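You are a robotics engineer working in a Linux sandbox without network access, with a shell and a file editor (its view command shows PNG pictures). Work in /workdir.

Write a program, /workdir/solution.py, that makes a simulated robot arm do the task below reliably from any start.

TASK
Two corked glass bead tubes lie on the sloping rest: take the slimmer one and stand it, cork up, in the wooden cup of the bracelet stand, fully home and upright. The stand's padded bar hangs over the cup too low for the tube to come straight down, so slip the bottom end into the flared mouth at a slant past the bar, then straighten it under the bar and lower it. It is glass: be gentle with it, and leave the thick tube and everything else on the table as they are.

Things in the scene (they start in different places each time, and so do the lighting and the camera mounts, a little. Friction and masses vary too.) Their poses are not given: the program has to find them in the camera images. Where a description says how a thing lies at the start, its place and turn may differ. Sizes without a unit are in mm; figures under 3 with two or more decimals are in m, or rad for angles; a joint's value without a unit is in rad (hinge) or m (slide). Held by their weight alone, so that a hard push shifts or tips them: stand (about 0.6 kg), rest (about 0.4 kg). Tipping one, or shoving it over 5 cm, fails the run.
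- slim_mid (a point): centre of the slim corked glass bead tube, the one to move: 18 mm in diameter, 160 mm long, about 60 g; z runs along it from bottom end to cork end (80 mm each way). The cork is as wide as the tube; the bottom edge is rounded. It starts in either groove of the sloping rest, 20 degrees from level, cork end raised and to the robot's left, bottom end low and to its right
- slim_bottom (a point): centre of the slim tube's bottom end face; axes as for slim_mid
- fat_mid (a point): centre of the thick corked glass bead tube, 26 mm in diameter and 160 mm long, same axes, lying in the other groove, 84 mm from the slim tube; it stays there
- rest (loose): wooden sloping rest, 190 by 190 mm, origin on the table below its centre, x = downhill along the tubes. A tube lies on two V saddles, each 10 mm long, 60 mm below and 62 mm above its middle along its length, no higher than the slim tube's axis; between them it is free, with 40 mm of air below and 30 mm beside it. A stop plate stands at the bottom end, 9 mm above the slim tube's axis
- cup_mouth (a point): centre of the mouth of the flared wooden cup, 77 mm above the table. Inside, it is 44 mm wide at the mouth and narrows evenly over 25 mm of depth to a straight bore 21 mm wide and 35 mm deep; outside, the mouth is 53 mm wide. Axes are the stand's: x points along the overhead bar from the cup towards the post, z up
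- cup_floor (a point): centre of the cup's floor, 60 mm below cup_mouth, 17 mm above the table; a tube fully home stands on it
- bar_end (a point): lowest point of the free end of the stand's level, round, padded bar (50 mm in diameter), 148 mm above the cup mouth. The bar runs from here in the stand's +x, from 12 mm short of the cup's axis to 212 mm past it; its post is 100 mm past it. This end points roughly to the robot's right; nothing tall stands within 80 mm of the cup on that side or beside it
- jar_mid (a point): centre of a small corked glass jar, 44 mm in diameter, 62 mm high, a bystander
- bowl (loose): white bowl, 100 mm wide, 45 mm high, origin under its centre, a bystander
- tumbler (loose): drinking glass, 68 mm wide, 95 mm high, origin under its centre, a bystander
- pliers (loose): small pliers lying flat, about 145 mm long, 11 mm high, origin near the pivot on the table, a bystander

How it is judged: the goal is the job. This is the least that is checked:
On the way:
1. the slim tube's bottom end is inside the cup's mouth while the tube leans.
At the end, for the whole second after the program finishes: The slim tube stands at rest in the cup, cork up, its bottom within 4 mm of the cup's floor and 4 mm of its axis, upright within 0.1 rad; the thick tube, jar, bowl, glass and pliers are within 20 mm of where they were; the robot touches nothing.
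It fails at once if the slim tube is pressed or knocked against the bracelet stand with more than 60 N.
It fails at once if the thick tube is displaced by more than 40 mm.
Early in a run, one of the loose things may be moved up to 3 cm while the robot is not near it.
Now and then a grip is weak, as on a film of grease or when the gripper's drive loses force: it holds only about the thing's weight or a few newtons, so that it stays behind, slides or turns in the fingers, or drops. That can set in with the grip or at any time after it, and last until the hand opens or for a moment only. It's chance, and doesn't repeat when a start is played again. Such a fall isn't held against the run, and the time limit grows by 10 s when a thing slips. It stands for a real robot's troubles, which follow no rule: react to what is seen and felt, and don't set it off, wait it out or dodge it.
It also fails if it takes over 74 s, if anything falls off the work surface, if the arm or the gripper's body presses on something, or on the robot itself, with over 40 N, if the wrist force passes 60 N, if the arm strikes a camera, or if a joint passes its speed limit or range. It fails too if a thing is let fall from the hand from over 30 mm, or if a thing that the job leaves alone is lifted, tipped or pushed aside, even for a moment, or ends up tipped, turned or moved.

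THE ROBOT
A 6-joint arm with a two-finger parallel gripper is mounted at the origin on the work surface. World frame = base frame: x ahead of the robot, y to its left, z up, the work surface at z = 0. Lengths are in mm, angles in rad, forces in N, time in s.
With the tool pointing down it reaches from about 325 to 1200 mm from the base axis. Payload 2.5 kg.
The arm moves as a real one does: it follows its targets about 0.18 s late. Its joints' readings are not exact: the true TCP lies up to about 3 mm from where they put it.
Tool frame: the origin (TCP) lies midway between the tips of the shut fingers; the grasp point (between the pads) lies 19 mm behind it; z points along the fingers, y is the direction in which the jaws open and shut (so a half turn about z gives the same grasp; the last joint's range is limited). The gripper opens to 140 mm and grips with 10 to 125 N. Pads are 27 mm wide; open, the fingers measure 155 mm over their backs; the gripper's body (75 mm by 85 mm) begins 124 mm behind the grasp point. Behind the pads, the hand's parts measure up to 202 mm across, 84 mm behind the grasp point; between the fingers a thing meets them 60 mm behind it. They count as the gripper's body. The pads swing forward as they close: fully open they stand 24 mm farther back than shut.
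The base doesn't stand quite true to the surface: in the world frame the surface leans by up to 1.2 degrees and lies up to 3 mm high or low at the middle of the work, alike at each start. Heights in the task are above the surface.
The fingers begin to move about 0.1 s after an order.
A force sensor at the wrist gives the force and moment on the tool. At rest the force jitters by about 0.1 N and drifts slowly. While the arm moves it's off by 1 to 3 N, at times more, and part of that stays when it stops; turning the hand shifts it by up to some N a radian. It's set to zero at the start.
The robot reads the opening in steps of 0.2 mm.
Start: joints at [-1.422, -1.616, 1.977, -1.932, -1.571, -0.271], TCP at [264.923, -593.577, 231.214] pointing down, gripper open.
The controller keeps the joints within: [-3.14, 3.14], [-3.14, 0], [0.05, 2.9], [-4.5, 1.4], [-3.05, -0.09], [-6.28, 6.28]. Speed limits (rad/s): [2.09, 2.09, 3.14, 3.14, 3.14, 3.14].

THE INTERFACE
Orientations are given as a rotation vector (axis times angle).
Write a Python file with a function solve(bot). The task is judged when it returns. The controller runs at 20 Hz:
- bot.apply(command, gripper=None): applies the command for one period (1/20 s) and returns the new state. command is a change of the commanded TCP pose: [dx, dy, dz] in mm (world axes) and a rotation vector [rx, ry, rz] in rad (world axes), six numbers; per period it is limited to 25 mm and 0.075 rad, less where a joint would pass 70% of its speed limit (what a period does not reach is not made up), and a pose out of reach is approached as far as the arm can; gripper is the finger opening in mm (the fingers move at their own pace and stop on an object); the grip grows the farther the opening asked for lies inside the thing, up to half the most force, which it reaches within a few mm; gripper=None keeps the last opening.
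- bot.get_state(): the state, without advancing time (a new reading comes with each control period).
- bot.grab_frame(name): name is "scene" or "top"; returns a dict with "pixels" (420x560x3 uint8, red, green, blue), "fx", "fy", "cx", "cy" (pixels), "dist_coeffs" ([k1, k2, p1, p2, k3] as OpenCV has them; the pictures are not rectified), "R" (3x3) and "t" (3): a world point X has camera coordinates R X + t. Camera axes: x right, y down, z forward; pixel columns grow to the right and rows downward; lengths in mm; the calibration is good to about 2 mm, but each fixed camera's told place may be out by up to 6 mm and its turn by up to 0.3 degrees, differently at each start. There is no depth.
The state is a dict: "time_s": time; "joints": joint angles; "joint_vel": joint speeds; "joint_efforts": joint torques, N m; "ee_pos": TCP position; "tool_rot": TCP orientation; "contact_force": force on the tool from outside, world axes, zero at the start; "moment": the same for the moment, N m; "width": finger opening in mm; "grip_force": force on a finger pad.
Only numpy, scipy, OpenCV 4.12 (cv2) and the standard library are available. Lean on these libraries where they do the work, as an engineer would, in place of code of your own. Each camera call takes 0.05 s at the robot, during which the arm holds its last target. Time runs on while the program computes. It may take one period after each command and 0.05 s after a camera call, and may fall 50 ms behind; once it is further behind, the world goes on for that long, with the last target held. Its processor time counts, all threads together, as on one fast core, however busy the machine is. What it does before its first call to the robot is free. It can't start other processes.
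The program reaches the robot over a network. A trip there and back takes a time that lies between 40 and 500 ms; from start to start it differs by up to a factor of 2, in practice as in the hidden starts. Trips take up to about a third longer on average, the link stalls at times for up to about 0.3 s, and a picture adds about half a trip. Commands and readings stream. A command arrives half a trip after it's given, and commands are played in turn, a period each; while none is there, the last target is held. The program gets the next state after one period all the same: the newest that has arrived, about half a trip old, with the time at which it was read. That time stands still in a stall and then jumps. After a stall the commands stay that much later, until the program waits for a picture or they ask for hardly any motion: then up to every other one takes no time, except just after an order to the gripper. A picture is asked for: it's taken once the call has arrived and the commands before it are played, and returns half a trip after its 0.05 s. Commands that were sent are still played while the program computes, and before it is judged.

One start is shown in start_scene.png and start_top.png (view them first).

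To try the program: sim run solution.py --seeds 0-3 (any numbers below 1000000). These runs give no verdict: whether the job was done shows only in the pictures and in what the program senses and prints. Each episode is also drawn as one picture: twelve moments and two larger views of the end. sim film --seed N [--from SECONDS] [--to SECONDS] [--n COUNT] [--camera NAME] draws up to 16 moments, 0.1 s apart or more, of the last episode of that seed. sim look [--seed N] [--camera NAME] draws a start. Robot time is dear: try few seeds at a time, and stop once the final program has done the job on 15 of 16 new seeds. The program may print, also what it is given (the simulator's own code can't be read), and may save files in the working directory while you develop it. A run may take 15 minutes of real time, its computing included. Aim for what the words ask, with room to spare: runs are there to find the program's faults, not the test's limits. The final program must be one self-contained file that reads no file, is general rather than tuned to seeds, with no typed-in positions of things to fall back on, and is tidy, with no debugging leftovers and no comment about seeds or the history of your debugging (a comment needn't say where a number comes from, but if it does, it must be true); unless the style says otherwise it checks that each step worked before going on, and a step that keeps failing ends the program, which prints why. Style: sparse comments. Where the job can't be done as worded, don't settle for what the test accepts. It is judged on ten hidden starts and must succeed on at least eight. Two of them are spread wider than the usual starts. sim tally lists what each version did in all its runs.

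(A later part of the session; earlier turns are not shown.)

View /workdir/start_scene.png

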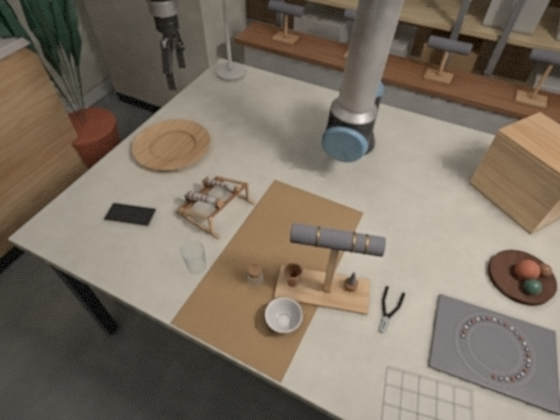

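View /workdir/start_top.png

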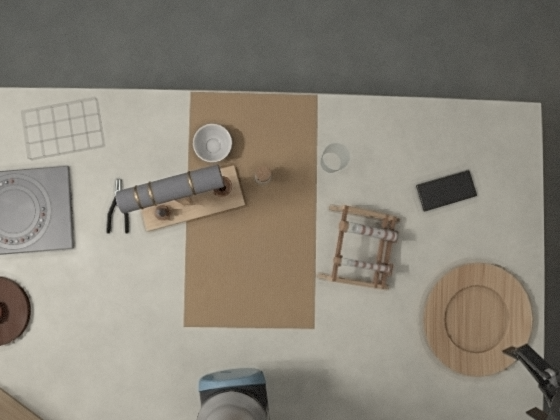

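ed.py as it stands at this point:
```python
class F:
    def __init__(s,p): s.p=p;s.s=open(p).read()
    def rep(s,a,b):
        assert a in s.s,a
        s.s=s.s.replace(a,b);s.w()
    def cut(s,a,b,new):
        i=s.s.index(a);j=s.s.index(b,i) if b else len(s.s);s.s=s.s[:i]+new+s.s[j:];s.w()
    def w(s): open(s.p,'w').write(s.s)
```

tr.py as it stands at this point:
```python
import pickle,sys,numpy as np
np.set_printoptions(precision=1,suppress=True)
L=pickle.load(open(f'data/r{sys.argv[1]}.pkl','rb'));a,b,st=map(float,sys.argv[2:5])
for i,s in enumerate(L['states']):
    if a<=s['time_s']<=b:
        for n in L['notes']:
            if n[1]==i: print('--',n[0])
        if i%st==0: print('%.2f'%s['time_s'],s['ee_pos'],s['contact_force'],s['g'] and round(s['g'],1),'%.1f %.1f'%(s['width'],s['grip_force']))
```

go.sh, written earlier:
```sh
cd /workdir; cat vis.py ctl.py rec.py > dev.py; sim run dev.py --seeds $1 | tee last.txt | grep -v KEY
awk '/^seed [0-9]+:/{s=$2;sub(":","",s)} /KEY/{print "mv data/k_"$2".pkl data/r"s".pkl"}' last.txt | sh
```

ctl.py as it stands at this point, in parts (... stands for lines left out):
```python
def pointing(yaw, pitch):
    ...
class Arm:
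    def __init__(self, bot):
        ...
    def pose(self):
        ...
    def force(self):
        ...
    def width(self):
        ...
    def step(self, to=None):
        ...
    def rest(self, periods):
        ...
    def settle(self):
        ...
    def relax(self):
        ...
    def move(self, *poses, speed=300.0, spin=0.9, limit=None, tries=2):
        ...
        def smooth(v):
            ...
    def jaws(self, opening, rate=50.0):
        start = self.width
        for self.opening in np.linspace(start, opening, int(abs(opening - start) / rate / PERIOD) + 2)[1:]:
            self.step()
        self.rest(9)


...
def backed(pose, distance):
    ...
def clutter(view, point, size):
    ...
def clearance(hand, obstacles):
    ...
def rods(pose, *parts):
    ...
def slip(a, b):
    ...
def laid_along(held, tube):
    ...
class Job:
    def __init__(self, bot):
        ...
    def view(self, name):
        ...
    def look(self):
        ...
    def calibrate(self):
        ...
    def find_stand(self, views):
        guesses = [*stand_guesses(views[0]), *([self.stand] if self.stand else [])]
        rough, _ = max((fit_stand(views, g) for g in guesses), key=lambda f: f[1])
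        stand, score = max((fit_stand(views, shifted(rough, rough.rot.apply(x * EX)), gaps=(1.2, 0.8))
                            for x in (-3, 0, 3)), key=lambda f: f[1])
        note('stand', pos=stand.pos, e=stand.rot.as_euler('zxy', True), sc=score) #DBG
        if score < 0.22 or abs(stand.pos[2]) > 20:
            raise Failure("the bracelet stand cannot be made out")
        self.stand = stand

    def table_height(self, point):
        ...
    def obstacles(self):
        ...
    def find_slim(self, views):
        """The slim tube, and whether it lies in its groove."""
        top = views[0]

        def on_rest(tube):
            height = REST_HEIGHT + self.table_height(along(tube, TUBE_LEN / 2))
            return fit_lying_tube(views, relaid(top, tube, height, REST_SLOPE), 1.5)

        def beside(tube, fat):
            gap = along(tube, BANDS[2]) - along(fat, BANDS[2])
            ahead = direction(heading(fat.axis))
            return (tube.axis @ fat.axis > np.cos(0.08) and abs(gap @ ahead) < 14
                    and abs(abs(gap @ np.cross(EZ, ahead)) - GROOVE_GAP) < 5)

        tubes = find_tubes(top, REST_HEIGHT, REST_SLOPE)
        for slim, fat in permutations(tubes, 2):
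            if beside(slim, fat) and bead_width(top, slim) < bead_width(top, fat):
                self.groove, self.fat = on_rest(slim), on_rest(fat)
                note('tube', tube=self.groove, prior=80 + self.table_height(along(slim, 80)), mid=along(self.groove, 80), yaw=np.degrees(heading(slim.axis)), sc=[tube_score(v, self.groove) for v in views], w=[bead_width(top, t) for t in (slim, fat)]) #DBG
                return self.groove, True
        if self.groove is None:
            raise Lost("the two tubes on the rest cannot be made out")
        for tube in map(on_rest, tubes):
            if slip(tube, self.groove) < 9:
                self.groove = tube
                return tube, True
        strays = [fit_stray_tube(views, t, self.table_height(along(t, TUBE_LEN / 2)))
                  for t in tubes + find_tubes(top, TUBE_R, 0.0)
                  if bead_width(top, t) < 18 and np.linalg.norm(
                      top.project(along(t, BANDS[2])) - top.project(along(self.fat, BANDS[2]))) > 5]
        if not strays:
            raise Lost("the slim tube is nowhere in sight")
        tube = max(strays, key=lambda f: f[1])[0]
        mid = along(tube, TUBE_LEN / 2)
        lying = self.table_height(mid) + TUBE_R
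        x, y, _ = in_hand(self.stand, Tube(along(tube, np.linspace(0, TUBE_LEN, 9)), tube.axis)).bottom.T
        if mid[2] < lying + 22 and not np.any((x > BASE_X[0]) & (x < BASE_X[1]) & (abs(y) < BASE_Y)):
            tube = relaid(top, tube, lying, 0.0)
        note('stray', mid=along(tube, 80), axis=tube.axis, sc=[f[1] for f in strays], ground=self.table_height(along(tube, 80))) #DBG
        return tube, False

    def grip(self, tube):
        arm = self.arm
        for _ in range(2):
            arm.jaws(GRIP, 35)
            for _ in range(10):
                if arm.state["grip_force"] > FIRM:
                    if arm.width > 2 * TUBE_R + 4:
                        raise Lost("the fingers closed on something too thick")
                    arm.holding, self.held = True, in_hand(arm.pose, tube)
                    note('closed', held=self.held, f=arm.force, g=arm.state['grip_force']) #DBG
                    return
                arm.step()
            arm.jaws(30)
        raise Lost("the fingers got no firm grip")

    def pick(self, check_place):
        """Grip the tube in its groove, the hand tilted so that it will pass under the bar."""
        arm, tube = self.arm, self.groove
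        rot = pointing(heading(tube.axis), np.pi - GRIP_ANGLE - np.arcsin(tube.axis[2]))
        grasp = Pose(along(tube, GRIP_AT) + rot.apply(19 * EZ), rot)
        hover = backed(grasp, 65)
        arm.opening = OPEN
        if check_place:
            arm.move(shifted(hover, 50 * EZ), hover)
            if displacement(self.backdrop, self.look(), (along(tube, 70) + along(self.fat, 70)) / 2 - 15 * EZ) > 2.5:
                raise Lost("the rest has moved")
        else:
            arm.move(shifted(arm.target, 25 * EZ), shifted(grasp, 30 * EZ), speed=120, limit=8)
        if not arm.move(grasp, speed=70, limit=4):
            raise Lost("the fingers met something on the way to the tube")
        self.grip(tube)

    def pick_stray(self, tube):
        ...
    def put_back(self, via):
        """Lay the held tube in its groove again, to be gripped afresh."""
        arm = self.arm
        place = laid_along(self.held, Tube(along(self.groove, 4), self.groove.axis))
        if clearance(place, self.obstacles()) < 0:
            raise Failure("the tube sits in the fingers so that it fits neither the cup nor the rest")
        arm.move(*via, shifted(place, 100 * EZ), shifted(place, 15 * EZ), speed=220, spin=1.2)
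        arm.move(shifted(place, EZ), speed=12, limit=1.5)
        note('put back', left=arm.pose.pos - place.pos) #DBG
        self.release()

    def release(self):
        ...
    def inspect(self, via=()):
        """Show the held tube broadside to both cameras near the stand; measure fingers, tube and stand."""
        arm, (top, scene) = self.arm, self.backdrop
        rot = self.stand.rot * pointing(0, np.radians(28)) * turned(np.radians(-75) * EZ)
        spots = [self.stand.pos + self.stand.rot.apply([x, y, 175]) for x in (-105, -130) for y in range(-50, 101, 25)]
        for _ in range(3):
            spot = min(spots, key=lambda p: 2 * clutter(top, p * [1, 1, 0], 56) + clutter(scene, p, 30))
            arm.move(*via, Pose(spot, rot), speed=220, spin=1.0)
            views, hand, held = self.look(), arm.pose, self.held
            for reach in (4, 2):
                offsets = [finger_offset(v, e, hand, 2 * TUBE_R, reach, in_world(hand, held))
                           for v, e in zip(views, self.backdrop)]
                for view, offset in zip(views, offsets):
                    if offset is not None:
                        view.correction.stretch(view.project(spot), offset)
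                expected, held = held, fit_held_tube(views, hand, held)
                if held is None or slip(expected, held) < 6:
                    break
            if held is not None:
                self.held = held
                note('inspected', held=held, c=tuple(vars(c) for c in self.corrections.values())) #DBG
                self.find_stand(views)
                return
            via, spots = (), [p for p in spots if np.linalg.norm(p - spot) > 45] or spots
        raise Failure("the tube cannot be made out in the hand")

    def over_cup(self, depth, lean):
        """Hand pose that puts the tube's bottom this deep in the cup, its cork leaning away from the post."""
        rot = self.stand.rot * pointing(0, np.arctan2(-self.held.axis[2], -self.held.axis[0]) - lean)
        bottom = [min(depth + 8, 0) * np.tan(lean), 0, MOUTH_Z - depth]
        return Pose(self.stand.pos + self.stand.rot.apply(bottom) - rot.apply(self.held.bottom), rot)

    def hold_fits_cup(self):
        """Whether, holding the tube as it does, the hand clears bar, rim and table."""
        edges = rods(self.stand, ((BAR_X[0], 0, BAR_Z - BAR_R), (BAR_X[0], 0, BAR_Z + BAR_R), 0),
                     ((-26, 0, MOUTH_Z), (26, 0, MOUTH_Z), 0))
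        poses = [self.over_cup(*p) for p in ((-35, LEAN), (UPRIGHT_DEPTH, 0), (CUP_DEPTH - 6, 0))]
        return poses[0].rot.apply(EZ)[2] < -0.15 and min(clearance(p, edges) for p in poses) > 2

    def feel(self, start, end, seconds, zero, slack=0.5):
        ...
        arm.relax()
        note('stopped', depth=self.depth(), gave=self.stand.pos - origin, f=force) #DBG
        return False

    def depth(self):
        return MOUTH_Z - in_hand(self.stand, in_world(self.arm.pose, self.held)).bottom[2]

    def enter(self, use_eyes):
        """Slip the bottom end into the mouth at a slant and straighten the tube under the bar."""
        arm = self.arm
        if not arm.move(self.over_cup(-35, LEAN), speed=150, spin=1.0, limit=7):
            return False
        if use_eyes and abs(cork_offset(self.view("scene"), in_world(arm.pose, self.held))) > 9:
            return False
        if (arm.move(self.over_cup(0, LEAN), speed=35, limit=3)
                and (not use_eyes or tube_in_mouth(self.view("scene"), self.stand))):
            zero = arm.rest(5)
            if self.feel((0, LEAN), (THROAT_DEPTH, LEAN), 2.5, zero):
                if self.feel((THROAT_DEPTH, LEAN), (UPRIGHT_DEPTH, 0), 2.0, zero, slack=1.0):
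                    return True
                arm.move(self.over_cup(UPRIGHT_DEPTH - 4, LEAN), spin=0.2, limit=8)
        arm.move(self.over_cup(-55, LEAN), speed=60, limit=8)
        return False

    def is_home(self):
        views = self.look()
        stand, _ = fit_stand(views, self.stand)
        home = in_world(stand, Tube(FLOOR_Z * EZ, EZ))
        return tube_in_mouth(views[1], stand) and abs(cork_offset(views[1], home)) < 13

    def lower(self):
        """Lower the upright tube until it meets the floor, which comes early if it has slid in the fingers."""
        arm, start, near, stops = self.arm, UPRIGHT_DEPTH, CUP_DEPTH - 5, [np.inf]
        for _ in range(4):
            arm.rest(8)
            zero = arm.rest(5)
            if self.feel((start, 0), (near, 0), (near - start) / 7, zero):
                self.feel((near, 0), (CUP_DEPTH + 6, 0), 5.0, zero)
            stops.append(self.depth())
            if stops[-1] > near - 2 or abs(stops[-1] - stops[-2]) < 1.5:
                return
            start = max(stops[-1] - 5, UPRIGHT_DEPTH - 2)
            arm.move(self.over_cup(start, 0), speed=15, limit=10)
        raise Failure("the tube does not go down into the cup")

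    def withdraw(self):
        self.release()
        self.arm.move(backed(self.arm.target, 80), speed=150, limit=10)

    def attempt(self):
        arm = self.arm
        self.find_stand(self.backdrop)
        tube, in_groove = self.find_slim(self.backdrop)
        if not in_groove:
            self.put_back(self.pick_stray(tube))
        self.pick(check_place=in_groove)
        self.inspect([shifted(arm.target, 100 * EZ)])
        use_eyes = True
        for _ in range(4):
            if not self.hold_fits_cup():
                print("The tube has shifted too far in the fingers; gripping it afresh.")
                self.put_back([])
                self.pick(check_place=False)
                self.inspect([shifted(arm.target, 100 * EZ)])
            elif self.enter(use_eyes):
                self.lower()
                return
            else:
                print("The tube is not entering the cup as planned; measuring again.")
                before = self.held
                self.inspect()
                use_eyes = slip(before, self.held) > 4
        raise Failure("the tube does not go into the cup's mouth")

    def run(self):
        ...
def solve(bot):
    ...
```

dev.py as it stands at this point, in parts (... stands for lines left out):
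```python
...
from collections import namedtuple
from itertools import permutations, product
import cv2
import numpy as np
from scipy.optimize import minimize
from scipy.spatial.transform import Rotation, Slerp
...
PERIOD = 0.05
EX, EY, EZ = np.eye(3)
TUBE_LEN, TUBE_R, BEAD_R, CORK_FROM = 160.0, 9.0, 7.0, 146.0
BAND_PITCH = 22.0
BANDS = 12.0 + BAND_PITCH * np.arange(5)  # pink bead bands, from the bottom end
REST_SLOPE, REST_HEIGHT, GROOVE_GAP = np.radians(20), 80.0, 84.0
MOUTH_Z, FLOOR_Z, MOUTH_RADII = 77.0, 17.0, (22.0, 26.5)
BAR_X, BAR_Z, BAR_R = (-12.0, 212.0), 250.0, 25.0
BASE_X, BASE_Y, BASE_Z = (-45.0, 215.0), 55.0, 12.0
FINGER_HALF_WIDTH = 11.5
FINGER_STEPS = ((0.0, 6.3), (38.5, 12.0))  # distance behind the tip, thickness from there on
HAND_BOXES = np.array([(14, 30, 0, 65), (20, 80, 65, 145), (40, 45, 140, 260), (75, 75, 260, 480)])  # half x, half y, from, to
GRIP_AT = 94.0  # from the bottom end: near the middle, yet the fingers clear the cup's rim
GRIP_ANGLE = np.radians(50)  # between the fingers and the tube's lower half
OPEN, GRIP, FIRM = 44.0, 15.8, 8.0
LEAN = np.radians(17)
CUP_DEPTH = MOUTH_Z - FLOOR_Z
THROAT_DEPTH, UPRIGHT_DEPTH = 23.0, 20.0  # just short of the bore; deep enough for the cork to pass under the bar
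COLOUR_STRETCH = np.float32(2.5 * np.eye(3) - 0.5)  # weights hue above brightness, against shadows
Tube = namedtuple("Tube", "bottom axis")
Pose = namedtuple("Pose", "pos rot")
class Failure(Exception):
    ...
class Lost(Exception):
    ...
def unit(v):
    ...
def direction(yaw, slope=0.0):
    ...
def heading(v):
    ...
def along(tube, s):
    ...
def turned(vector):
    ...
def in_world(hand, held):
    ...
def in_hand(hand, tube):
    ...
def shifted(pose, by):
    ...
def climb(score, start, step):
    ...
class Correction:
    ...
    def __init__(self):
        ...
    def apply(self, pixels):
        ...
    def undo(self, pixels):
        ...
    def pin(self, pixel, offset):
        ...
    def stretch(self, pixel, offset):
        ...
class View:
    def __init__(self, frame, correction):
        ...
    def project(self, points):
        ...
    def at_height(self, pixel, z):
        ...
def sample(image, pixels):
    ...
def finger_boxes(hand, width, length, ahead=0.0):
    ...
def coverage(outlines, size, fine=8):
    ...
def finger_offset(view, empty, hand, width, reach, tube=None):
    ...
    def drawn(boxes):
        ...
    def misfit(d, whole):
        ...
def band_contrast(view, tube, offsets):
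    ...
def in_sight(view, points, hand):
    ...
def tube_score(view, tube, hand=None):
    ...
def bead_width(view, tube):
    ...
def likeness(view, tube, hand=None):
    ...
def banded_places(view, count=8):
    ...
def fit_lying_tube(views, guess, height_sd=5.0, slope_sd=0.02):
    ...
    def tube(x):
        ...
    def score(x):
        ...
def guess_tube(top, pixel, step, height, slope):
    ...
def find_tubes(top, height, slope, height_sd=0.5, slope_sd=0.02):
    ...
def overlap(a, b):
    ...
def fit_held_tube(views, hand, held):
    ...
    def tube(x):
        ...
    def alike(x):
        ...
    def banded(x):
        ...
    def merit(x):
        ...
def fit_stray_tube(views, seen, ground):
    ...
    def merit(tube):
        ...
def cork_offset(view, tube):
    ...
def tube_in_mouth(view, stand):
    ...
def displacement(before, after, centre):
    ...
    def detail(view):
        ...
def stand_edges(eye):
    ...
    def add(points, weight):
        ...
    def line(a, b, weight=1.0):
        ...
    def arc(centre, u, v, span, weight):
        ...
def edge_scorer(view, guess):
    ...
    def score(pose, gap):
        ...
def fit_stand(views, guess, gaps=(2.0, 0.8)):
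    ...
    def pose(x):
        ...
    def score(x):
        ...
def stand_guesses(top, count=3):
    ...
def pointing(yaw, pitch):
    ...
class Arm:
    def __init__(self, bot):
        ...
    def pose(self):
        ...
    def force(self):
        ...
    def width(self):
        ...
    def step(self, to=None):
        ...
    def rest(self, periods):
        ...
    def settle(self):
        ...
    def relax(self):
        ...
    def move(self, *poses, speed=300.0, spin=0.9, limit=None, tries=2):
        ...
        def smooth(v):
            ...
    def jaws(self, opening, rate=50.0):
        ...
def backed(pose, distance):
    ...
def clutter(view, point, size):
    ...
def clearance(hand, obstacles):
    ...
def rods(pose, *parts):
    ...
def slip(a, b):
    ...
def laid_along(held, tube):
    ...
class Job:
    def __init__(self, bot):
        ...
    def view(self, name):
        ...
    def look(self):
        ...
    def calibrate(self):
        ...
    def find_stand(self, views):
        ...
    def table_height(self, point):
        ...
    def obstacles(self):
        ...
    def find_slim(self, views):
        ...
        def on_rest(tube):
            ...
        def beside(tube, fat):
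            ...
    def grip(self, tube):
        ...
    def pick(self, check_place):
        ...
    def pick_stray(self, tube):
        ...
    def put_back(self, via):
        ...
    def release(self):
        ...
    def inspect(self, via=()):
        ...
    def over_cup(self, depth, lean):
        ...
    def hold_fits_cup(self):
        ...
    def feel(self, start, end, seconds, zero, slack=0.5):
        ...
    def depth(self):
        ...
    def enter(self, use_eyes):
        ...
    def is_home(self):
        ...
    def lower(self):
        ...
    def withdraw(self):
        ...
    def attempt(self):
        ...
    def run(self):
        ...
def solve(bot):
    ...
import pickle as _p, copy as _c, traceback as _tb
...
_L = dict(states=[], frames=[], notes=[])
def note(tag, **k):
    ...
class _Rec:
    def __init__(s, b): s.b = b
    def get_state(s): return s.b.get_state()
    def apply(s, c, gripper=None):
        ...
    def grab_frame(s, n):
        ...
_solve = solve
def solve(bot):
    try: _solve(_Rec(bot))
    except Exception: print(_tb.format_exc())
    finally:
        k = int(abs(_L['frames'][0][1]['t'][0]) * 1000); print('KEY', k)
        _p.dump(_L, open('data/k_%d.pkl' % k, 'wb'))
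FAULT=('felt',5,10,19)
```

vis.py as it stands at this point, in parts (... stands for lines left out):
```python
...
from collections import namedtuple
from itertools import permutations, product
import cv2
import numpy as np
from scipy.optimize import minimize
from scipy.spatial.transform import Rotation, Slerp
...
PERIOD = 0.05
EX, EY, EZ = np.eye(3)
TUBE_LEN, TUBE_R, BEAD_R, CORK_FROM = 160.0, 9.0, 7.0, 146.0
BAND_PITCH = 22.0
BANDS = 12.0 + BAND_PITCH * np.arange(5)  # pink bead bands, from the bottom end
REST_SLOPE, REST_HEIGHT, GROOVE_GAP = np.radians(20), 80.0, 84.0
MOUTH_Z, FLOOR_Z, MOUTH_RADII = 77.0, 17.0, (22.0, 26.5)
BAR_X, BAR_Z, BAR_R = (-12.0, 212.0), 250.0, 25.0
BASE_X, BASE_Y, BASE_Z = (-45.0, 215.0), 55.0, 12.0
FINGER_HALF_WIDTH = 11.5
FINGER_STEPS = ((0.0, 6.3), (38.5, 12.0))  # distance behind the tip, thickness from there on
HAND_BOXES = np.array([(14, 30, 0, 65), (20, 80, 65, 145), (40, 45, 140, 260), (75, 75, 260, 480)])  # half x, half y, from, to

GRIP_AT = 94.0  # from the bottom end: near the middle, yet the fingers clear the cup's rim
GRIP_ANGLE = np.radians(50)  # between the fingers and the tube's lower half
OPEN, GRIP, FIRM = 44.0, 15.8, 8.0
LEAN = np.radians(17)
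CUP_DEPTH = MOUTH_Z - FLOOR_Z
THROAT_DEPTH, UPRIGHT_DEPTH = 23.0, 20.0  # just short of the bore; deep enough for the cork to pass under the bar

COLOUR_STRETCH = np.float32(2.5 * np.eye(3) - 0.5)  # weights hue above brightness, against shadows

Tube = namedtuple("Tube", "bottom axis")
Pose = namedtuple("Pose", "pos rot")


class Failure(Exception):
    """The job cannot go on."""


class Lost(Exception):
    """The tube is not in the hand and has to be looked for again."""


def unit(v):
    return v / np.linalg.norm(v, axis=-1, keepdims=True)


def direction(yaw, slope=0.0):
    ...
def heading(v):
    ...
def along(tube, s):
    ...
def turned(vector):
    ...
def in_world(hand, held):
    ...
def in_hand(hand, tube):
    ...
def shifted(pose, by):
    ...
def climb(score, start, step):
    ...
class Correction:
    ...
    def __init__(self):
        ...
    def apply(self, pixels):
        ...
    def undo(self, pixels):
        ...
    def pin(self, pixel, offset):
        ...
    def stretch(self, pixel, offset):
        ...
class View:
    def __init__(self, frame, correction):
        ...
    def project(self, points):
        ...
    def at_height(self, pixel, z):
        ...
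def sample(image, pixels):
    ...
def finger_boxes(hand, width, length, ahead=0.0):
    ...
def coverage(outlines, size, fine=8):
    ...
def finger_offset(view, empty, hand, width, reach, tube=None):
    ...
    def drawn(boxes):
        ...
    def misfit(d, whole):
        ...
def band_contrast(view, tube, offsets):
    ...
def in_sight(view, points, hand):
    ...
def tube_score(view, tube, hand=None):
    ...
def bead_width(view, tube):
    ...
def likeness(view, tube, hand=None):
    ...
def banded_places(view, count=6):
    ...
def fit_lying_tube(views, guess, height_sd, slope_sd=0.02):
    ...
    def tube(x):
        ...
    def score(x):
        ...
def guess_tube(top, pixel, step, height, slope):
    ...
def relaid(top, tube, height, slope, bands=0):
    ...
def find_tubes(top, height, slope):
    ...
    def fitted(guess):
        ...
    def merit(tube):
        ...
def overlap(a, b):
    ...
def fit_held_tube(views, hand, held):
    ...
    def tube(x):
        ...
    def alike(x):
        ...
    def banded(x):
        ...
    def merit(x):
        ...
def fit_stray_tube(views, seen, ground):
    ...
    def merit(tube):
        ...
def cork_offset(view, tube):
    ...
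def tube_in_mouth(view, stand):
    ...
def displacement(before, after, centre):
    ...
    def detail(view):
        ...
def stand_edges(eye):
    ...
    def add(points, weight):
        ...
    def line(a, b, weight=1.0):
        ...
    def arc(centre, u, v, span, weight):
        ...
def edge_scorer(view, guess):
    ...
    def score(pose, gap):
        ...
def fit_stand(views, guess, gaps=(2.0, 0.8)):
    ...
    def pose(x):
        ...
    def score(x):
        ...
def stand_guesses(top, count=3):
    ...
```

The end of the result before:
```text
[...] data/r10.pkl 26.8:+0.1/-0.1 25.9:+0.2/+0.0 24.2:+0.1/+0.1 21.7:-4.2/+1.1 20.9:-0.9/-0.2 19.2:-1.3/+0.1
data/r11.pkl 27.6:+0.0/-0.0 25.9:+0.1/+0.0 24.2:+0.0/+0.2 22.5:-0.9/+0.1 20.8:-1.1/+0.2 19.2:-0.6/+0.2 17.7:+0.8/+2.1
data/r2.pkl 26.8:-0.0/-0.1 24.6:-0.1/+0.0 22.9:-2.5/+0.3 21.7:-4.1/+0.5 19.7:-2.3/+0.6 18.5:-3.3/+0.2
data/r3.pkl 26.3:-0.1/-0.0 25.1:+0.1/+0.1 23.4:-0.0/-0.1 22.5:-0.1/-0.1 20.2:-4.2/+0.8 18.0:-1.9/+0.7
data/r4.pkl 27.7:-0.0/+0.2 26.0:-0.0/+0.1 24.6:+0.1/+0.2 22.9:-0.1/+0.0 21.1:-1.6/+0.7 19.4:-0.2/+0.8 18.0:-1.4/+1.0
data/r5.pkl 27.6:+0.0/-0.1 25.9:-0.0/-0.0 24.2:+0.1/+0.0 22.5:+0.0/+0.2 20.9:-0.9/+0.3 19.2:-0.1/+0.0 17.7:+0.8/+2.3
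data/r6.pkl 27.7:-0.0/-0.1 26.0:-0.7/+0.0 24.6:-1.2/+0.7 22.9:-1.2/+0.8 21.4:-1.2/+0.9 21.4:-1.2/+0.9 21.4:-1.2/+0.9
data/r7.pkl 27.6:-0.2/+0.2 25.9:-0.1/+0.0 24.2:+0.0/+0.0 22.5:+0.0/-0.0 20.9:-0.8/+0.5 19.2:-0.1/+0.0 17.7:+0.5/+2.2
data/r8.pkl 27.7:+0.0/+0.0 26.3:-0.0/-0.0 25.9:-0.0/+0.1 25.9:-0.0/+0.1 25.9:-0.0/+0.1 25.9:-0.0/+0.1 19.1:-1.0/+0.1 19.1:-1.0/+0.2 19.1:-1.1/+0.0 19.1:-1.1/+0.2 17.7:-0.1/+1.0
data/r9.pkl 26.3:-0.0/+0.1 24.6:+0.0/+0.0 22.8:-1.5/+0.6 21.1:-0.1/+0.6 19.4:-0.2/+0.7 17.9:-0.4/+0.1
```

```bash
cd /workdir; export OMP_NUM_THREADS=1; cat > t9.py <<'E'
from vis import *
import pickle
np.set_printoptions(precision=2,suppress=True)
for sd,tw in((1,23.2),(3,21.3),(5,21.7),(6,26.8),(7,21.7),(9,23.6),(10,22.8),(11,23.3)):
    L=pickle.load(open(f'data/r{sd}.pkl','rb'));Fr=L['frames'];C=Correction()
    V=lambda i:View(Fr[i][1],C);H=lambda i:Pose(Fr[i][2]['ee_pos'],turned(Fr[i][2]['tool_rot']))
    C.pin(V(3).project(H(3).pos),finger_offset(V(3),V(1),H(3),0,8))
    h=H(5);v=V(5);d=finger_offset(v,V(3),shifted(h,h.rot.apply(-1.5*EZ)),44,3)
    if d is None: continue
    J=(v.project(h.pos+h.rot.as_matrix().T)-v.project(h.pos)).T
    print(sd,'touch',round((tw-18)/2,1),'minnorm',np.linalg.pinv(J)@d,'xy',np.linalg.solve(J[:,:2],d),J.ravel())
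E
python3 t9.py | grep -v zzz
```

```text
  finger [0.78 1.98] 0.19
  finger [-0.03 -1.52] 0.22
1 touch 2.6 minnorm [ 2.59  3.04 -2.67] xy [3.24 4.82] [-0.27  0.17 -0.05 -0.17 -0.2   0.18]
  finger [-0.21  0.5 ] 0.16
  finger [ 0.49 -0.45] 0.24
3 touch 1.7 minnorm [-0.47  1.73 -0.91] xy [-0.29  2.26] [-0.28  0.18 -0.05 -0.18 -0.22  0.16]
  finger [-0.93 -0.54] 0.1
  finger [0.67 0.06] 0.34
5 touch 1.8 minnorm [-1.72  0.92 -0.39] xy [-1.68  1.16] [-0.28  0.17 -0.08 -0.19 -0.23  0.16]
  finger [-0.97  0.62] 0.15
  finger [1.11 0.13] 0.24
6 touch 4.4 minnorm [-2.9   1.46 -0.58] xy [-2.84  1.8 ] [-0.28  0.18 -0.08 -0.19 -0.23  0.16]
  finger [ 2.13 -1.22] 0.17
  finger [0.39 0.24] 0.18
7 touch 1.8 minnorm [-1.32 -0.47  0.06] xy [-1.3  -0.54] [-0.3   0.01 -0.11 -0.09 -0.23  0.21]
  finger [2.02 0.66] 0.19
  finger [ 0.17 -0.36] 0.41
9 touch 2.8 minnorm [ 0.11  0.99 -0.73] xy [0.22 1.51] [-0.28  0.15 -0.07 -0.16 -0.21  0.18]
  finger [1.29 1.09] 0.21
  finger [ 0.68 -0.36] 0.31
10 touch 2.4 minnorm [-1.14  1.76 -1.  ] xy [-1.    2.42] [-0.28  0.16 -0.07 -0.18 -0.22  0.17]
  finger [-0.79 -0.99] 0.2
  finger [0.97 0.02] 0.22
11 touch 2.7 minnorm [-1.45  2.85 -0.35] xy [-1.3   2.97] [-0.13  0.27 -0.03 -0.25 -0.1   0.14]
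```

```bash
cd /workdir; python3 - <<'E'
from ed import F
c=F('ctl.py')
c.rep("    def grip(self, tube):",'''    def centre_on_tube(self):
        """Close softly and move towards the finger that touches first, so that gripping does not shove the rest."""
        arm = self.arm
        across, zero = arm.target.rot.apply(EY), arm.rest(4)
        for opening in np.r_[np.arange(arm.width, 28, -1.6), np.arange(28, 19.5, -0.4), [19.5] * 5]:
            arm.opening = opening
            arm.step()
            push = (arm.force - zero) @ across
            if abs(push) > (0.45 if arm.width < 29 else 0.8):
                arm.opening = arm.width
                arm.step(shifted(arm.target, np.sign(push) * min(arm.width / 2 - TUBE_R, 8) * across))
                note('centred', by=np.sign(push) * (arm.opening / 2 - TUBE_R), push=push) #DBG
                arm.rest(5)
                return

    def grip(self, tube):''')
c.rep('''on the way to the tube")
''','''on the way to the tube")
        self.centre_on_tube()
''')
c.rep('''        for self.opening in np.linspace(start, opening, int(abs(opening - start) / rate / PERIOD) + 2)[1:]:
''','''        for width in np.linspace(start, opening, int(abs(opening - start) / rate / PERIOD) + 2)[1:]:
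            self.opening = width
''')
E
Q='finger \[|felt'; bash go.sh 8 "('closed',6,10,24)" "$Q"; bash go.sh 12 "('closed',30,10,24)" "$Q"; bash go.sh 11 "('felt',5,10,19)" "$Q"; bash go.sh 13 "('inspected',30,3,18.2)" "$Q";  bash go.sh 14 "('closed',25,3,18.1)" "$Q"
```

```text
seed 8: ran (53.13 s, 4.42 s of it while the program computed)
  peaks (forces smoothed over 0.04 s; joint_speed as a share of its limit): {'wrist_N': 11.87, 'joint_speed': 0.38}
  printed:
    3.9 stand pos=[462.75 173.14  -7.18] e=[118.57   0.39  -0.64] sc=0.4
    3.9 tube tube=.. prior=80.39 mid=[ 679.48 -168.25   78.64] yaw=74.4 sc=[0.61 0.14] w=[13.5 23.5]
      displ (0.9014901518821716, (20, 20))
    12.4 centred by=-1.55 push=-1.3
    13.2 closed held=.. f=[-1.03  1.12  1.57] g=25.39
    14.7 lost why=the tube slipped out of the fingers at=[ 657.83 -144.13  164.28]
    Looking again: the tube slipped out of the fingers.
    16.5 stand pos=[462.51 173.14  -7.17] e=[118.46   0.4   -0.62] sc=0.4
    16.5 tube tube=.. prior=80.31 mid=[ 679.22 -168.52   78.39] yaw=74.4 sc=[0.62 0.14] w=[13.  22.5]
      displ (0.900658905506134, (20, 20))
    24.8 centred by=-1.7 push=-1.07
    25.7 closed held=.. f=[-1.11  1.33  1.31] g=25.38
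      held [-0.6 -3.2  2.1] [1.93, 1.94, 1.58, 1.93] [0.8, 0.59] [0.37 0.18]
      held [-0.   0.6  0.5] [1.93, 1.93, 1.58, 1.93] [0.8, 0.58] [0.37 0.18]
    29.7 inspected held=.. c=..
    29.7 stand pos=[461.75 172.28  -5.24] e=[118.63   0.63  -0.46] sc=0.39
      cork 0.0 0.23
      mouth [0.57 0.22 0.47]
    48.7 stopped depth=57.19 gave=[0. 0. 0.] f=[-0.04  0.14  2.53]
      mouth [0.56 0.23 0.44]
      cork 4.0 0.23
    The slim tube stands in the cup.
seed 8 drawn, picture: /workdir/pics/film_25_8.png
1 run
seed 12: stopped at 74.00 s: out of time (74.0 s, 5.67 s of it while the program computed)
  peaks (forces smoothed over 0.04 s; joint_speed as a share of its limit): {'wrist_N': 43.94, 'joint_speed': 0.44}
  printed:
    3.2 stand pos=[487.15 112.71   5.7 ] e=[97.62  1.19 -0.21] sc=0.26
    3.2 tube tube=.. prior=76.42 mid=[ 407.79 -222.26   75.41] yaw=70.13 sc=[0.46 0.07] w=[13.  21.5]
      displ (1.2981362342834473, (20, 20))
    12.5 closed held=.. f=[-0.44  1.52  2.85] g=24.98
    15.0 lost why=the tube slipped out of the fingers at=[497.76 -91.12 171.76]
    Looking again: the tube slipped out of the fingers.
    17.1 stand pos=[476.74 123.39  -5.57] e=[97.77  0.4  -0.93] sc=0.39
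    17.1 stray mid=[ 403.94 -105.37    7.25] axis=[-0.48  0.88  0.  ] sc=[1.8] ground=-1.75
    28.1 closed held=.. f=[-0.69  0.49  2.35] g=17.78
    36.1 put back left=[-1.02  1.12 13.18]
    48.8 lost why=the fingers got no firm grip at=[ 410.02 -215.99   62.34]
    Looking again: the fingers got no firm grip.
    51.2 stand pos=[476.99 123.53  -5.53] e=[97.84  0.41 -0.96] sc=0.39
    51.2 stray mid=[ 436.03 -108.59    7.7 ] axis=[-0.19 -0.98  0.  ] sc=[2.59 2.59] ground=-1.3
    63.6 closed held=.. f=[0.04 0.44 2.52] g=19.36
    72.7 put back left=[ 0.29 -0.35  9.06]
seed 12 drawn, picture: /workdir/pics/film_26_12.png
1 run
seed 11: ran (37.8 s, 2.88 s of it while the program computed)
  peaks (forces smoothed over 0.04 s; joint_speed as a share of its limit): {'wrist_N': 18.72, 'joint_speed': 0.4}
  printed:
    3.2 stand pos=[475.74  33.71  -5.19] e=[92.75  0.51 -0.95] sc=0.46
    3.2 tube tube=.. prior=77.39 mid=[ 366.29 -246.3    75.82] yaw=56.95 sc=[ 0.58 -0.01] w=[12.5 21. ]
      displ (1.5847623348236084, (20, 20))
    12.3 centred by=-2.01 push=-0.85
    13.1 closed held=.. f=[-1.17  1.96  2.41] g=24.52
      held [-0.8  1.5 -0.1] [1.75, 1.73, 1.54, 1.74] [0.74, 0.51] [0.34 0.15]
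    17.0 inspected held=.. c=..
    17.0 stand pos=[467.91  60.84  -5.47] e=[92.68  0.54 -0.9 ] sc=0.46
      cork 2.0 0.3
      mouth [0.93 0.25 0.68]
    30.2 stopped depth=20.29 gave=[0. 0. 0.] f=[-0.1   0.13  2.32]
    33.1 stopped depth=20.11 gave=[0. 0. 0.] f=[-0.14 -0.26  2.41]
      mouth [0.85 0.25 0.69]
      cork 0.0 0.38
    The slim tube stands in the cup.
seed 11 drawn, picture: /workdir/pics/film_27_11.png
1 run
seed 13: ran (24.56 s, 3.51 s of it while the program computed)
  peaks (forces smoothed over 0.04 s; joint_speed as a share of its limit): {'wrist_N': 3.73, 'joint_speed': 0.36}
  printed:
    3.1 stand pos=[579.01  45.2   -3.58] e=[94.23  0.42 -0.73] sc=0.43
    3.1 tube tube=.. prior=78.74 mid=[ 534.51 -232.26   77.04] yaw=90.28 sc=[0.6  0.27] w=[13.  20.5]
      displ (1.5681090354919434, (20, 20))
    11.3 centred by=-1.86 push=-1.36
    12.2 closed held=.. f=[-1.01  1.51  2.18] g=24.81
      held [0.7 0.1 0.6] [2.24, 2.24, 2.24, 1.6] [0.82, 0.71] [0.4  0.31]
    15.7 inspected held=.. c=..
    15.7 stand pos=[579.91  47.08  -0.72] e=[94.37  0.5  -0.73] sc=0.43
      cork -25.0 0.21
    The tube is not entering the cup as planned; measuring again.
      held [-33.2 -11.6   2.2] [0.41, 2.79, 2.48, 2.79] [0.84, 0.78] [0.69 0.47]
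      held [-0.1 -0.6  0.1] [2.79, 2.79, 2.47, 1.96] [0.84, 0.78] [0.69 0.47]
    22.0 inspected held=.. c=..
    22.0 stand pos=[577.45  57.41   0.28] e=[93.41  0.48 -0.67] sc=0.42
    The tube has shifted too far in the fingers; gripping it afresh.
    Stopped: the tube sits in the fingers so that it fits neither the cup nor the rest.
seed 13 drawn, picture: /workdir/pics/film_28_13.png
1 run
seed 14: ran (29.32 s, 7.46 s of it while the program computed)
  peaks (forces smoothed over 0.04 s; joint_speed as a share of its limit): {'wrist_N': 2.99, 'joint_speed': 0.33}
  printed:
    3.9 stand pos=[543.29  50.47  -2.73] e=[121.18   0.56  -0.72] sc=0.33
    3.9 tube tube=.. prior=79.21 mid=[ 598.2  -178.34   78.12] yaw=92.74 sc=[0.67 0.32] w=[13.5 21.5]
      displ (1.6250401735305786, (20, 20))
    12.5 centred by=-2.32 push=-1.41
    13.4 closed held=.. f=[-1.69  1.27  2.29] g=25.02
    15.3 lost why=the tube slipped out of the fingers at=[ 613.03 -117.25  166.82]
    Looking again: the tube slipped out of the fingers.
    17.4 stand pos=[543.39  50.56  -3.15] e=[121.26   0.57  -0.69] sc=0.33
    17.4 lost why=the slim tube is nowhere in sight at=[ 642.49 -306.22  189.93]
    Looking again: the slim tube is nowhere in sight.
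    20.7 stand pos=[543.28  50.43  -2.94] e=[121.2    0.53  -0.7 ] sc=0.34
    20.7 lost why=the slim tube is nowhere in sight at=[ 642.54 -306.6   190.  ]
    Looking again: the slim tube is nowhere in sight.
    24.0 stand pos=[543.47  50.55  -2.68] e=[121.36   0.51  -0.7 ] sc=0.33
    24.0 lost why=the slim tube is nowhere in sight at=[ 642.54 -306.6   190.  ]
    Looking again: the slim tube is nowhere in sight.
    Stopped: the slim tube is nowhere in sight.
seed 14 drawn, picture: /workdir/pics/film_29_14.png
1 run
```

```bash
cd /workdir; export OMP_NUM_THREADS=1; for i in 12 13 14; do cp data/r$i.pkl old/; done; cat > sh3.py <<'E'
from vis import *
import pickle,sys
cols=[]
for sd,tag,k,P in((12,'stand',0,(487,150,100)),(12,'stray',0,(420,-150,40)),(12,'stray',1,(420,-150,40)),(14,'stand',1,(590,-130,40)),(13,'stand',2,(580,-20,120))):
    L=pickle.load(open(f'old/r{sd}.pkl','rb'));j=[n[2] for n in L['notes'] if n[0]==tag][k];r=[]
    for i in(j-2,j-1):
        v=View(L['frames'][i][1],Correction());r.append(np.clip(cv2.resize(cv2.getRectSubPix(v.rgb,(130,150),tuple(v.project(np.array(P,float)))),(390,450),interpolation=cv2.INTER_CUBIC)*1.25,0,255).astype('uint8'))
    cols.append(np.vstack(r))
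cv2.imwrite('a.png',np.hstack(cols)[...,::-1])
E
python3 sh3.py; python3 tr.py 12 34.6 36.2 2;  python3 tr.py 13 16.8 21 4
```

View /workdir/a.png

```text
34.65 [ 420.1 -190.1   94.7] [ 0.6  0.5 26.4] 15.8 16.5 18.1
34.74 [ 419.7 -189.7   94.2] [ 1.7  1.2 26.3] 15.8 16.5 17.8
34.85 [ 419.4 -189.4   93.9] [ 0.6  1.3 28.1] 15.8 16.5 18.0
34.94 [ 419.4 -189.4   93.9] [ 0.4  1.4 29.5] 15.8 16.5 18.1
35.05 [ 419.4 -189.4   93.9] [ 0.6  1.4 29.7] 15.8 16.5 18.1
35.14 [ 419.4 -189.4   93.9] [ 0.5  1.3 29.9] 15.8 16.5 18.1
35.25 [ 419.4 -189.4   93.9] [ 0.6  1.4 29.8] 15.8 16.5 18.1
35.34 [ 419.4 -189.4   93.9] [ 0.5  1.4 30.1] 15.8 16.5 18.1
35.45 [ 419.3 -189.3   93.7] [ 0.4  1.5 28.7] 15.8 16.5 17.9
35.54 [ 419.3 -189.3   93.5] [ 0.9  0.9 24.1] 15.8 16.5 17.5
35.63 [ 419.3 -189.3   93. ] [ 0.8  0.2 23.6] 15.8 16.5 17.1
35.75 [ 419.3 -189.3   92.1] [-0.2  1.6 28.6] 15.8 16.5 17.0
35.85 [ 419.  -189.    91.9] [ 1.5  0.7 17.7] 15.8 16.5 16.4
35.95 [ 418.7 -188.6   92.1] [ 1.4  0.1 10.9] 15.8 16.5 16.4
36.05 [ 418.5 -188.5   92.2] [ 1.6 -0.1  9.1] 15.8 16.5 16.4
-- put back
36.15 [ 418.5 -188.4   92.2] [ 1.6 -0.1  8.6] 18.9 16.5 16.4
-- inspected
-- stand
17.07 [486.7 -93.1 169.2] [ 0.5 -1.  -1.5] 15.8 16.8 24.6
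17.27 [486.7 -93.1 169.2] [ 0.4 -0.8 -1.4] 15.8 16.8 24.6
17.45 [487.3 -92.3 169.4] [-0.2 -1.3 -1.5] 15.8 16.8 24.6
17.65 [492.7 -85.4 170.8] [-0.4 -1.  -0.9] 15.8 16.8 24.6
17.87 [504.  -70.5 173.7] [-0.4 -1.7 -0.4] 15.8 16.8 24.6
18.06 [514.5 -56.9 176.4] [ 0.6 -1.5 -0.2] 15.8 16.8 24.6
18.27 [528.2 -39.  179.9] [ 1.5 -0.5 -1.4] 15.8 16.8 24.6
18.45 [537.6 -26.6 182.4] [ 0.5 -0.2 -1.3] 18.2 16.8 24.6
18.67 [551.7  -8.3 186. ] [ 1.5 -2.1 -1.3] 15.8 16.8 24.6
18.87 [565.    9.2 189.4] [ 1.1 -4.1  2.6] 15.8 17.1 22.6
19.05 [574.5  21.3 191.9] [ 1.2 -2.6  1.9] 15.8 16.9 29.1
19.27 [578.5  26.5 193. ] [ 1.1 -2.9  2.9] 15.8 16.9 29.1
19.70 [579.   27.1 193.2] [ 0.8 -2.6  2.4] 15.8 16.9 29.1
19.91 [579.   27.1 193.2] [ 0.8 -2.6  2.4] 15.8 16.9 29.1
20.10 [578.2  26.3 193. ] [ 0.1 -1.8  1.7] 15.8 16.9 29.1
20.31 [572.5  19.2 191.5] [-0.1 -0.5 -1.1] 15.8 16.9 29.0
20.51 [561.1   4.1 188.9] [ 1.9 -0.5 -0.8] 15.8 16.9 29.0
20.71 [547.9 -13.2 185.8] [ 0.9 -1.8 -0.7] 15.8 16.9 29.0
20.91 [534.5 -30.8 182.7] [ 0.8 -0.6 -0.9] 15.8 16.9 29.0
```

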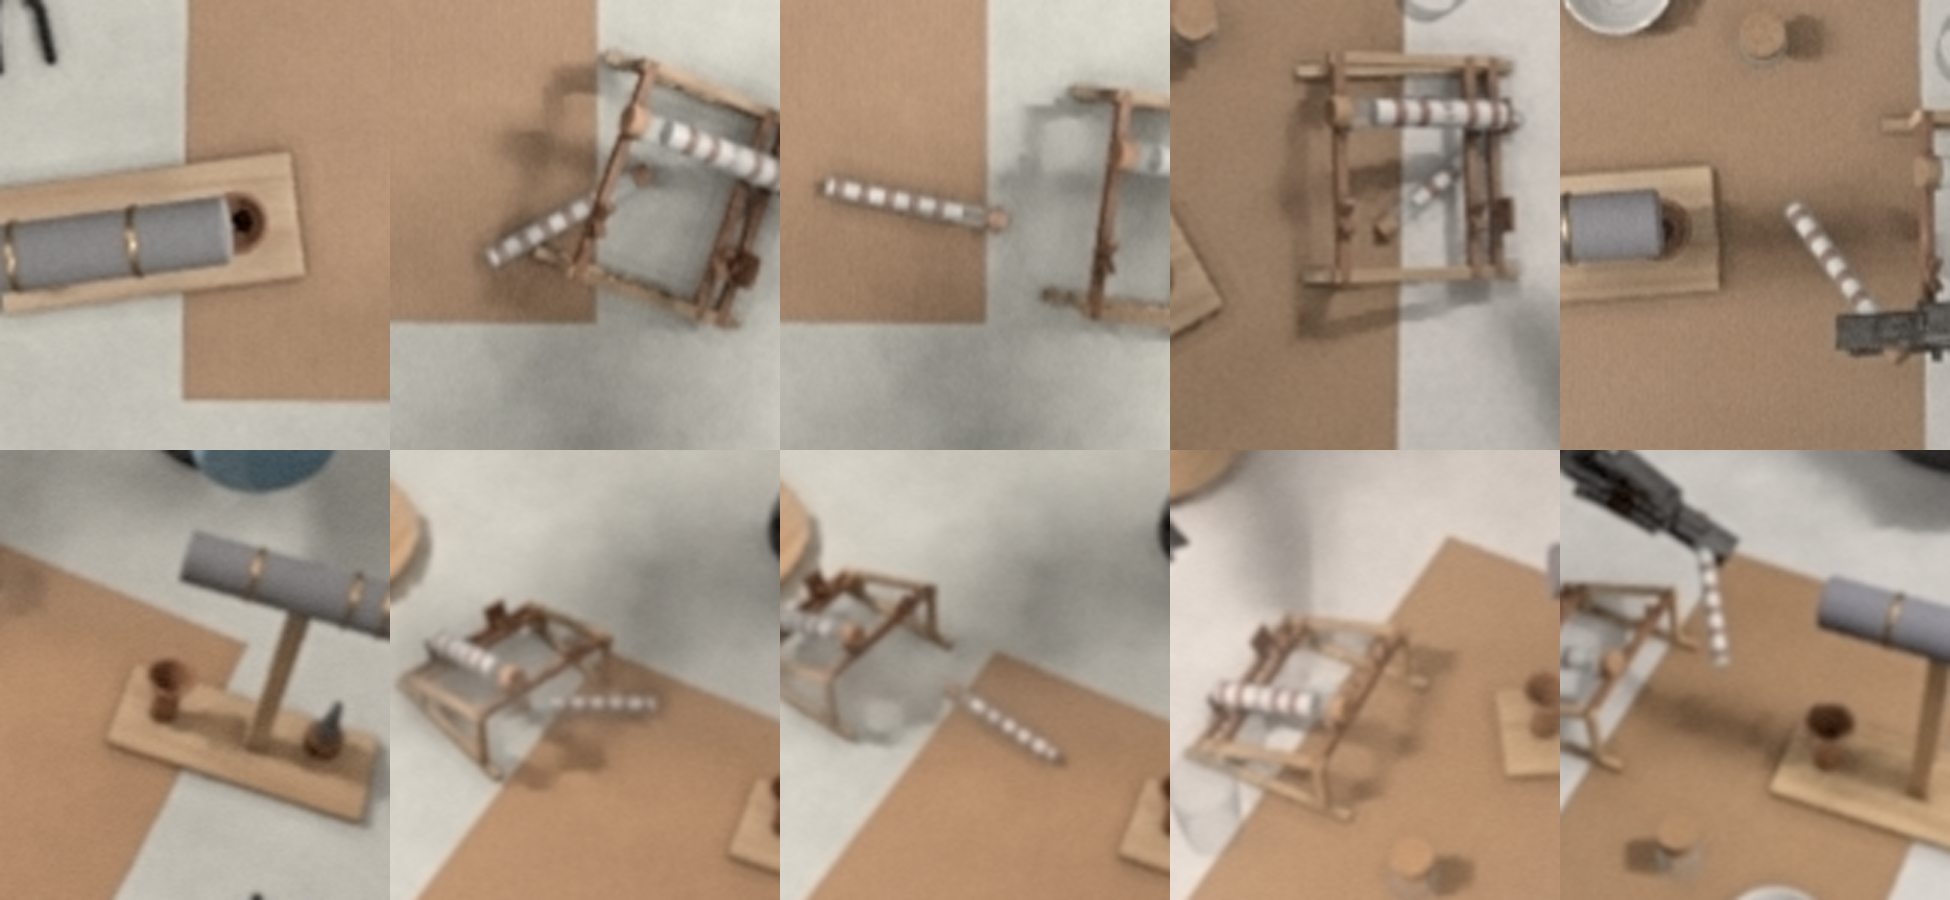

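```bash
cd /workdir; python3 - <<'E'
from ed import F
c=F('ctl.py');f=F('vis.py')
f.rep("THROAT_DEPTH, UPRIGHT_DEPTH = 23.0, 20.0  # just short of the bore; deep enough for the cork to pass under the bar",
"THROAT_DEPTH = 23.0  # just short of the bore\nUPRIGHT_DEPTHS = (20.0, 30.0, 40.0, 48.0)  # the cork clears the bar at the first; a shifted hold needs more")
c.cut("    def hold_fits_cup","    def feel",'''    def upright_depth(self):
        """Least depth at which the tube, held as it is, can be upright with the hand clear of bar and rim."""
        edges = rods(self.stand, ((BAR_X[0], 0, BAR_Z - BAR_R), (BAR_X[0], 0, BAR_Z + BAR_R), 3),
                     ((-26, 0, MOUTH_Z), (26, 0, MOUTH_Z), 0))
        for depth in UPRIGHT_DEPTHS:
            path = [(-35, LEAN), *np.linspace((THROAT_DEPTH, LEAN), (depth, 0), 4), (CUP_DEPTH - 4, 0)]
            poses = [self.over_cup(*p) for p in path]
            if poses[0].rot.apply(EZ)[2] < -0.15 and min(clearance(p, edges) for p in poses) > 2:
                return depth
        return None

''')
c.rep("def enter(self, use_eyes)","def enter(self, upright, use_eyes)")
c.rep("(UPRIGHT_DEPTH, 0), 2.0, zero, slack=1.0)","(upright, 0), upright / 10, zero, slack=1.0)")
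c.rep("self.over_cup(UPRIGHT_DEPTH - 4, LEAN), spin=0.2","self.over_cup(THROAT_DEPTH - 7, LEAN), spin=0.2")
c.rep("def lower(self)","def lower(self, upright)")
c.rep("self.arm, UPRIGHT_DEPTH, CUP","self.arm, upright, CUP")
c.rep("UPRIGHT_DEPTH - 2)","upright - 2)")
c.rep('''        if score < 0.22 or abs(stand.pos[2]) > 20:
            raise Failure("the bracelet stand cannot be made out")
        self.stand = stand
''','''        found = score > 0.23 and abs(stand.pos[2]) < 28
        if found:
            self.stand = stand
        return found
''')
c.rep('''                self.find_stand(views)
                return
''','''                if self.find_stand(views):
                    return
''')
c.rep("the tube cannot be made out in the hand","the tube in the hand or the stand cannot be made out")
c.rep('''"""The slim tube, and whether it lies in its groove."""''','''"""The slim tube, and how it lies: "groove", "table" (flat and in full view) or "unsure"."""''')
c.rep("return self.groove, True",'return self.groove, "groove"');c.rep("return tube, True",'return tube, "groove"')
c.rep("tube = max(strays, key=lambda f: f[1])[0]","tube, merit = max(strays, key=lambda f: f[1])")
c.rep('''        if mid[2] < lying + 22 and not np.any((x > BASE_X[0]) & (x < BASE_X[1]) & (abs(y) < BASE_Y)):
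''','''        flat = mid[2] < lying + 22 and not np.any((x > BASE_X[0]) & (x < BASE_X[1]) & (abs(y) < BASE_Y))
        if flat:
''')
c.rep("return tube, False",'return tube, "table" if flat and merit > 2.3 else "unsure"')
c.cut("        arm.move(*via, shifted(place, 100","        self.release()",'''        if arm.move(*via, shifted(place, 100 * EZ), shifted(place, 25 * EZ), speed=200, spin=1.2, limit=7):
            arm.move(shifted(place, EZ), speed=15, limit=1.5)
        note('put back', left=arm.pose.pos - place.pos) #DBG
        if np.linalg.norm(arm.pose.pos - place.pos) > 9:
            raise Failure("the tube does not go back into its groove")
''')
c.cut("        self.find_stand(self.backdrop)","            else:\n                print(\"The tube is not",'''        if not self.find_stand(self.backdrop):
            raise Lost("the bracelet stand cannot be made out")
        tube, where = self.find_slim(self.backdrop)
        if where != "groove":
            way_back = self.pick_stray(tube)
            if where == "unsure":
                self.inspect(way_back)
                way_back = []
            self.put_back(way_back)
        self.pick(check_place=where == "groove")
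        self.inspect([shifted(arm.target, 100 * EZ)])
        use_eyes = True
        for _ in range(4):
            upright = self.upright_depth()
            note('upright', d=upright) #DBG
            if upright is None:
                print("The tube has shifted too far in the fingers; gripping it afresh.")
                self.put_back([])
                self.pick(check_place=False)
                self.inspect([shifted(arm.target, 100 * EZ)])
            elif self.enter(upright, use_eyes):
                self.lower(upright)
                return
''')
c.rep("arm.move(shifted(hover, 50 * EZ), hover)","arm.move(shifted(hover, 50 * EZ), hover, spin=1.15)")
f.rep('"""The tube is not in the hand and has to be looked for again."""','"""This try has gone wrong; the table has to be looked at again."""')
E
Q='finger \[|displ'; bash go.sh 13 "('inspected',30,3,18.2)" "$Q";  bash go.sh 15 "('inspected',8,8,24)" "$Q"
```

```text
seed 13: ran (24.6 s, 3.67 s of it while the program computed)
  peaks (forces smoothed over 0.04 s; joint_speed as a share of its limit): {'wrist_N': 3.98, 'joint_speed': 0.43}
  printed:
    3.1 stand pos=[578.89  45.42  -3.25] e=[94.34  0.5  -0.68] sc=0.43
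    3.1 tube tube=.. prior=78.6 mid=[ 534.4  -232.47   77.04] yaw=90.33 sc=[0.59 0.27] w=[12.5 20.5]
    11.1 centred by=-2.01 push=-0.89
    12.0 closed held=.. f=[-1.03  1.62  2.06] g=24.78
      held [ 0.5 -0.3  0.3] [2.24, 2.24, 2.24, 1.6] [0.83, 0.71] [0.4 0.3]
    15.5 inspected held=.. c=..
    15.5 stand pos=[580.21  47.43  -0.81] e=[94.22  0.45 -0.74] sc=0.43
    15.5 upright d=20.0
      cork -27.0 0.2
    The tube is not entering the cup as planned; measuring again.
      held [-33.2 -10.6   3.4] [0.56, 2.77, 2.45, 2.77] [0.85, 0.78] [0.69 0.45]
      held [-0.3 -0.5 -0.1] [2.76, 2.76, 2.44, 1.93] [0.85, 0.78] [0.68 0.44]
    21.8 inspected held=.. c=..
    21.8 stand pos=[577.61  57.64   0.84] e=[93.38  0.47 -0.72] sc=0.43
    21.8 upright d=None
    The tube has shifted too far in the fingers; gripping it afresh.
    Stopped: the tube sits in the fingers so that it fits neither the cup nor the rest.
seed 13 drawn, picture: /workdir/pics/film_30_13.png
1 run
seed 15: ran (65.63 s, 4.92 s of it while the program computed)
  peaks (forces smoothed over 0.04 s; joint_speed as a share of its limit): {'wrist_N': 3.45, 'joint_speed': 0.42}
  printed:
    3.2 stand pos=[473.97 115.1  -15.24] e=[92.73  1.17 -1.1 ] sc=0.36
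    3.2 tube tube=.. prior=74.05 mid=[ 433.84 -309.69   75.77] yaw=87.52 sc=[ 0.45 -0.13] w=[13.5 20.5]
    11.9 centred by=-1.24 push=-0.59
    12.8 closed held=.. f=[-0.32  0.55  1.85] g=24.57
    13.8 lost why=the tube slipped out of the fingers at=[ 435.73 -302.84  120.09]
    Looking again: the tube slipped out of the fingers.
    15.8 stand pos=[493.48 131.5  -15.4 ] e=[92.75  1.39 -1.02] sc=0.38
    15.8 tube tube=.. prior=72.72 mid=[ 433.94 -310.43   74.3 ] yaw=86.84 sc=[ 0.46 -0.15] w=[13.  20.5]
    24.2 centred by=-1.24 push=-0.5
    25.0 closed held=.. f=[-0.6   0.51  1.77] g=25.04
      held [0.8 0.3 1.9] [2.13, 2.15, 2.05, 1.52] [0.85, 0.74] [0.3  0.27]
    28.5 inspected held=.. c=..
    28.5 stand pos=[494.06 134.41   4.64] e=[93.07  1.23 -0.72] sc=0.39
    28.5 upright d=20.0
      cork 0.0 0.18
      mouth [0.8  0.69 0.25]
    The tube is not entering the cup as planned; measuring again.
      held [-2.4  9.4 -3. ] [2.0, 2.02, 2.0, 1.51] [0.74, 0.7] [0.32 0.25]
      held [ 0.1  0.  -0.4] [2.02, 2.02, 1.52, 2.02] [0.73, 0.71] [0.32 0.26]
    39.2 inspected held=.. c=..
    39.2 stand pos=[493.3  137.12   5.33] e=[93.04  1.6  -0.74] sc=0.37
    39.2 upright d=20.0
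      cork 5.0 0.25
      mouth [0.77 0.24 0.64]
    48.5 felt end=[23.   0.3] gave=[0. 0. 0.] f=[ 0.04  0.01 -0.26]
    50.5 felt end=[20.  0.] gave=[0. 0. 0.] f=[-0.14 -0.1  -0.48]
    56.1 felt end=[55.  0.] gave=[0. 0. 0.] f=[0.21 0.04 0.19]
    61.2 felt end=[66.  0.] gave=[0. 0. 0.] f=[ 0.24 -0.07  0.29]
      mouth [0.87 0.21 0.76]
      cork 1.0 0.28
    The slim tube stands in the cup.
seed 15 drawn, picture: /workdir/pics/film_31_15.png
1 run
```

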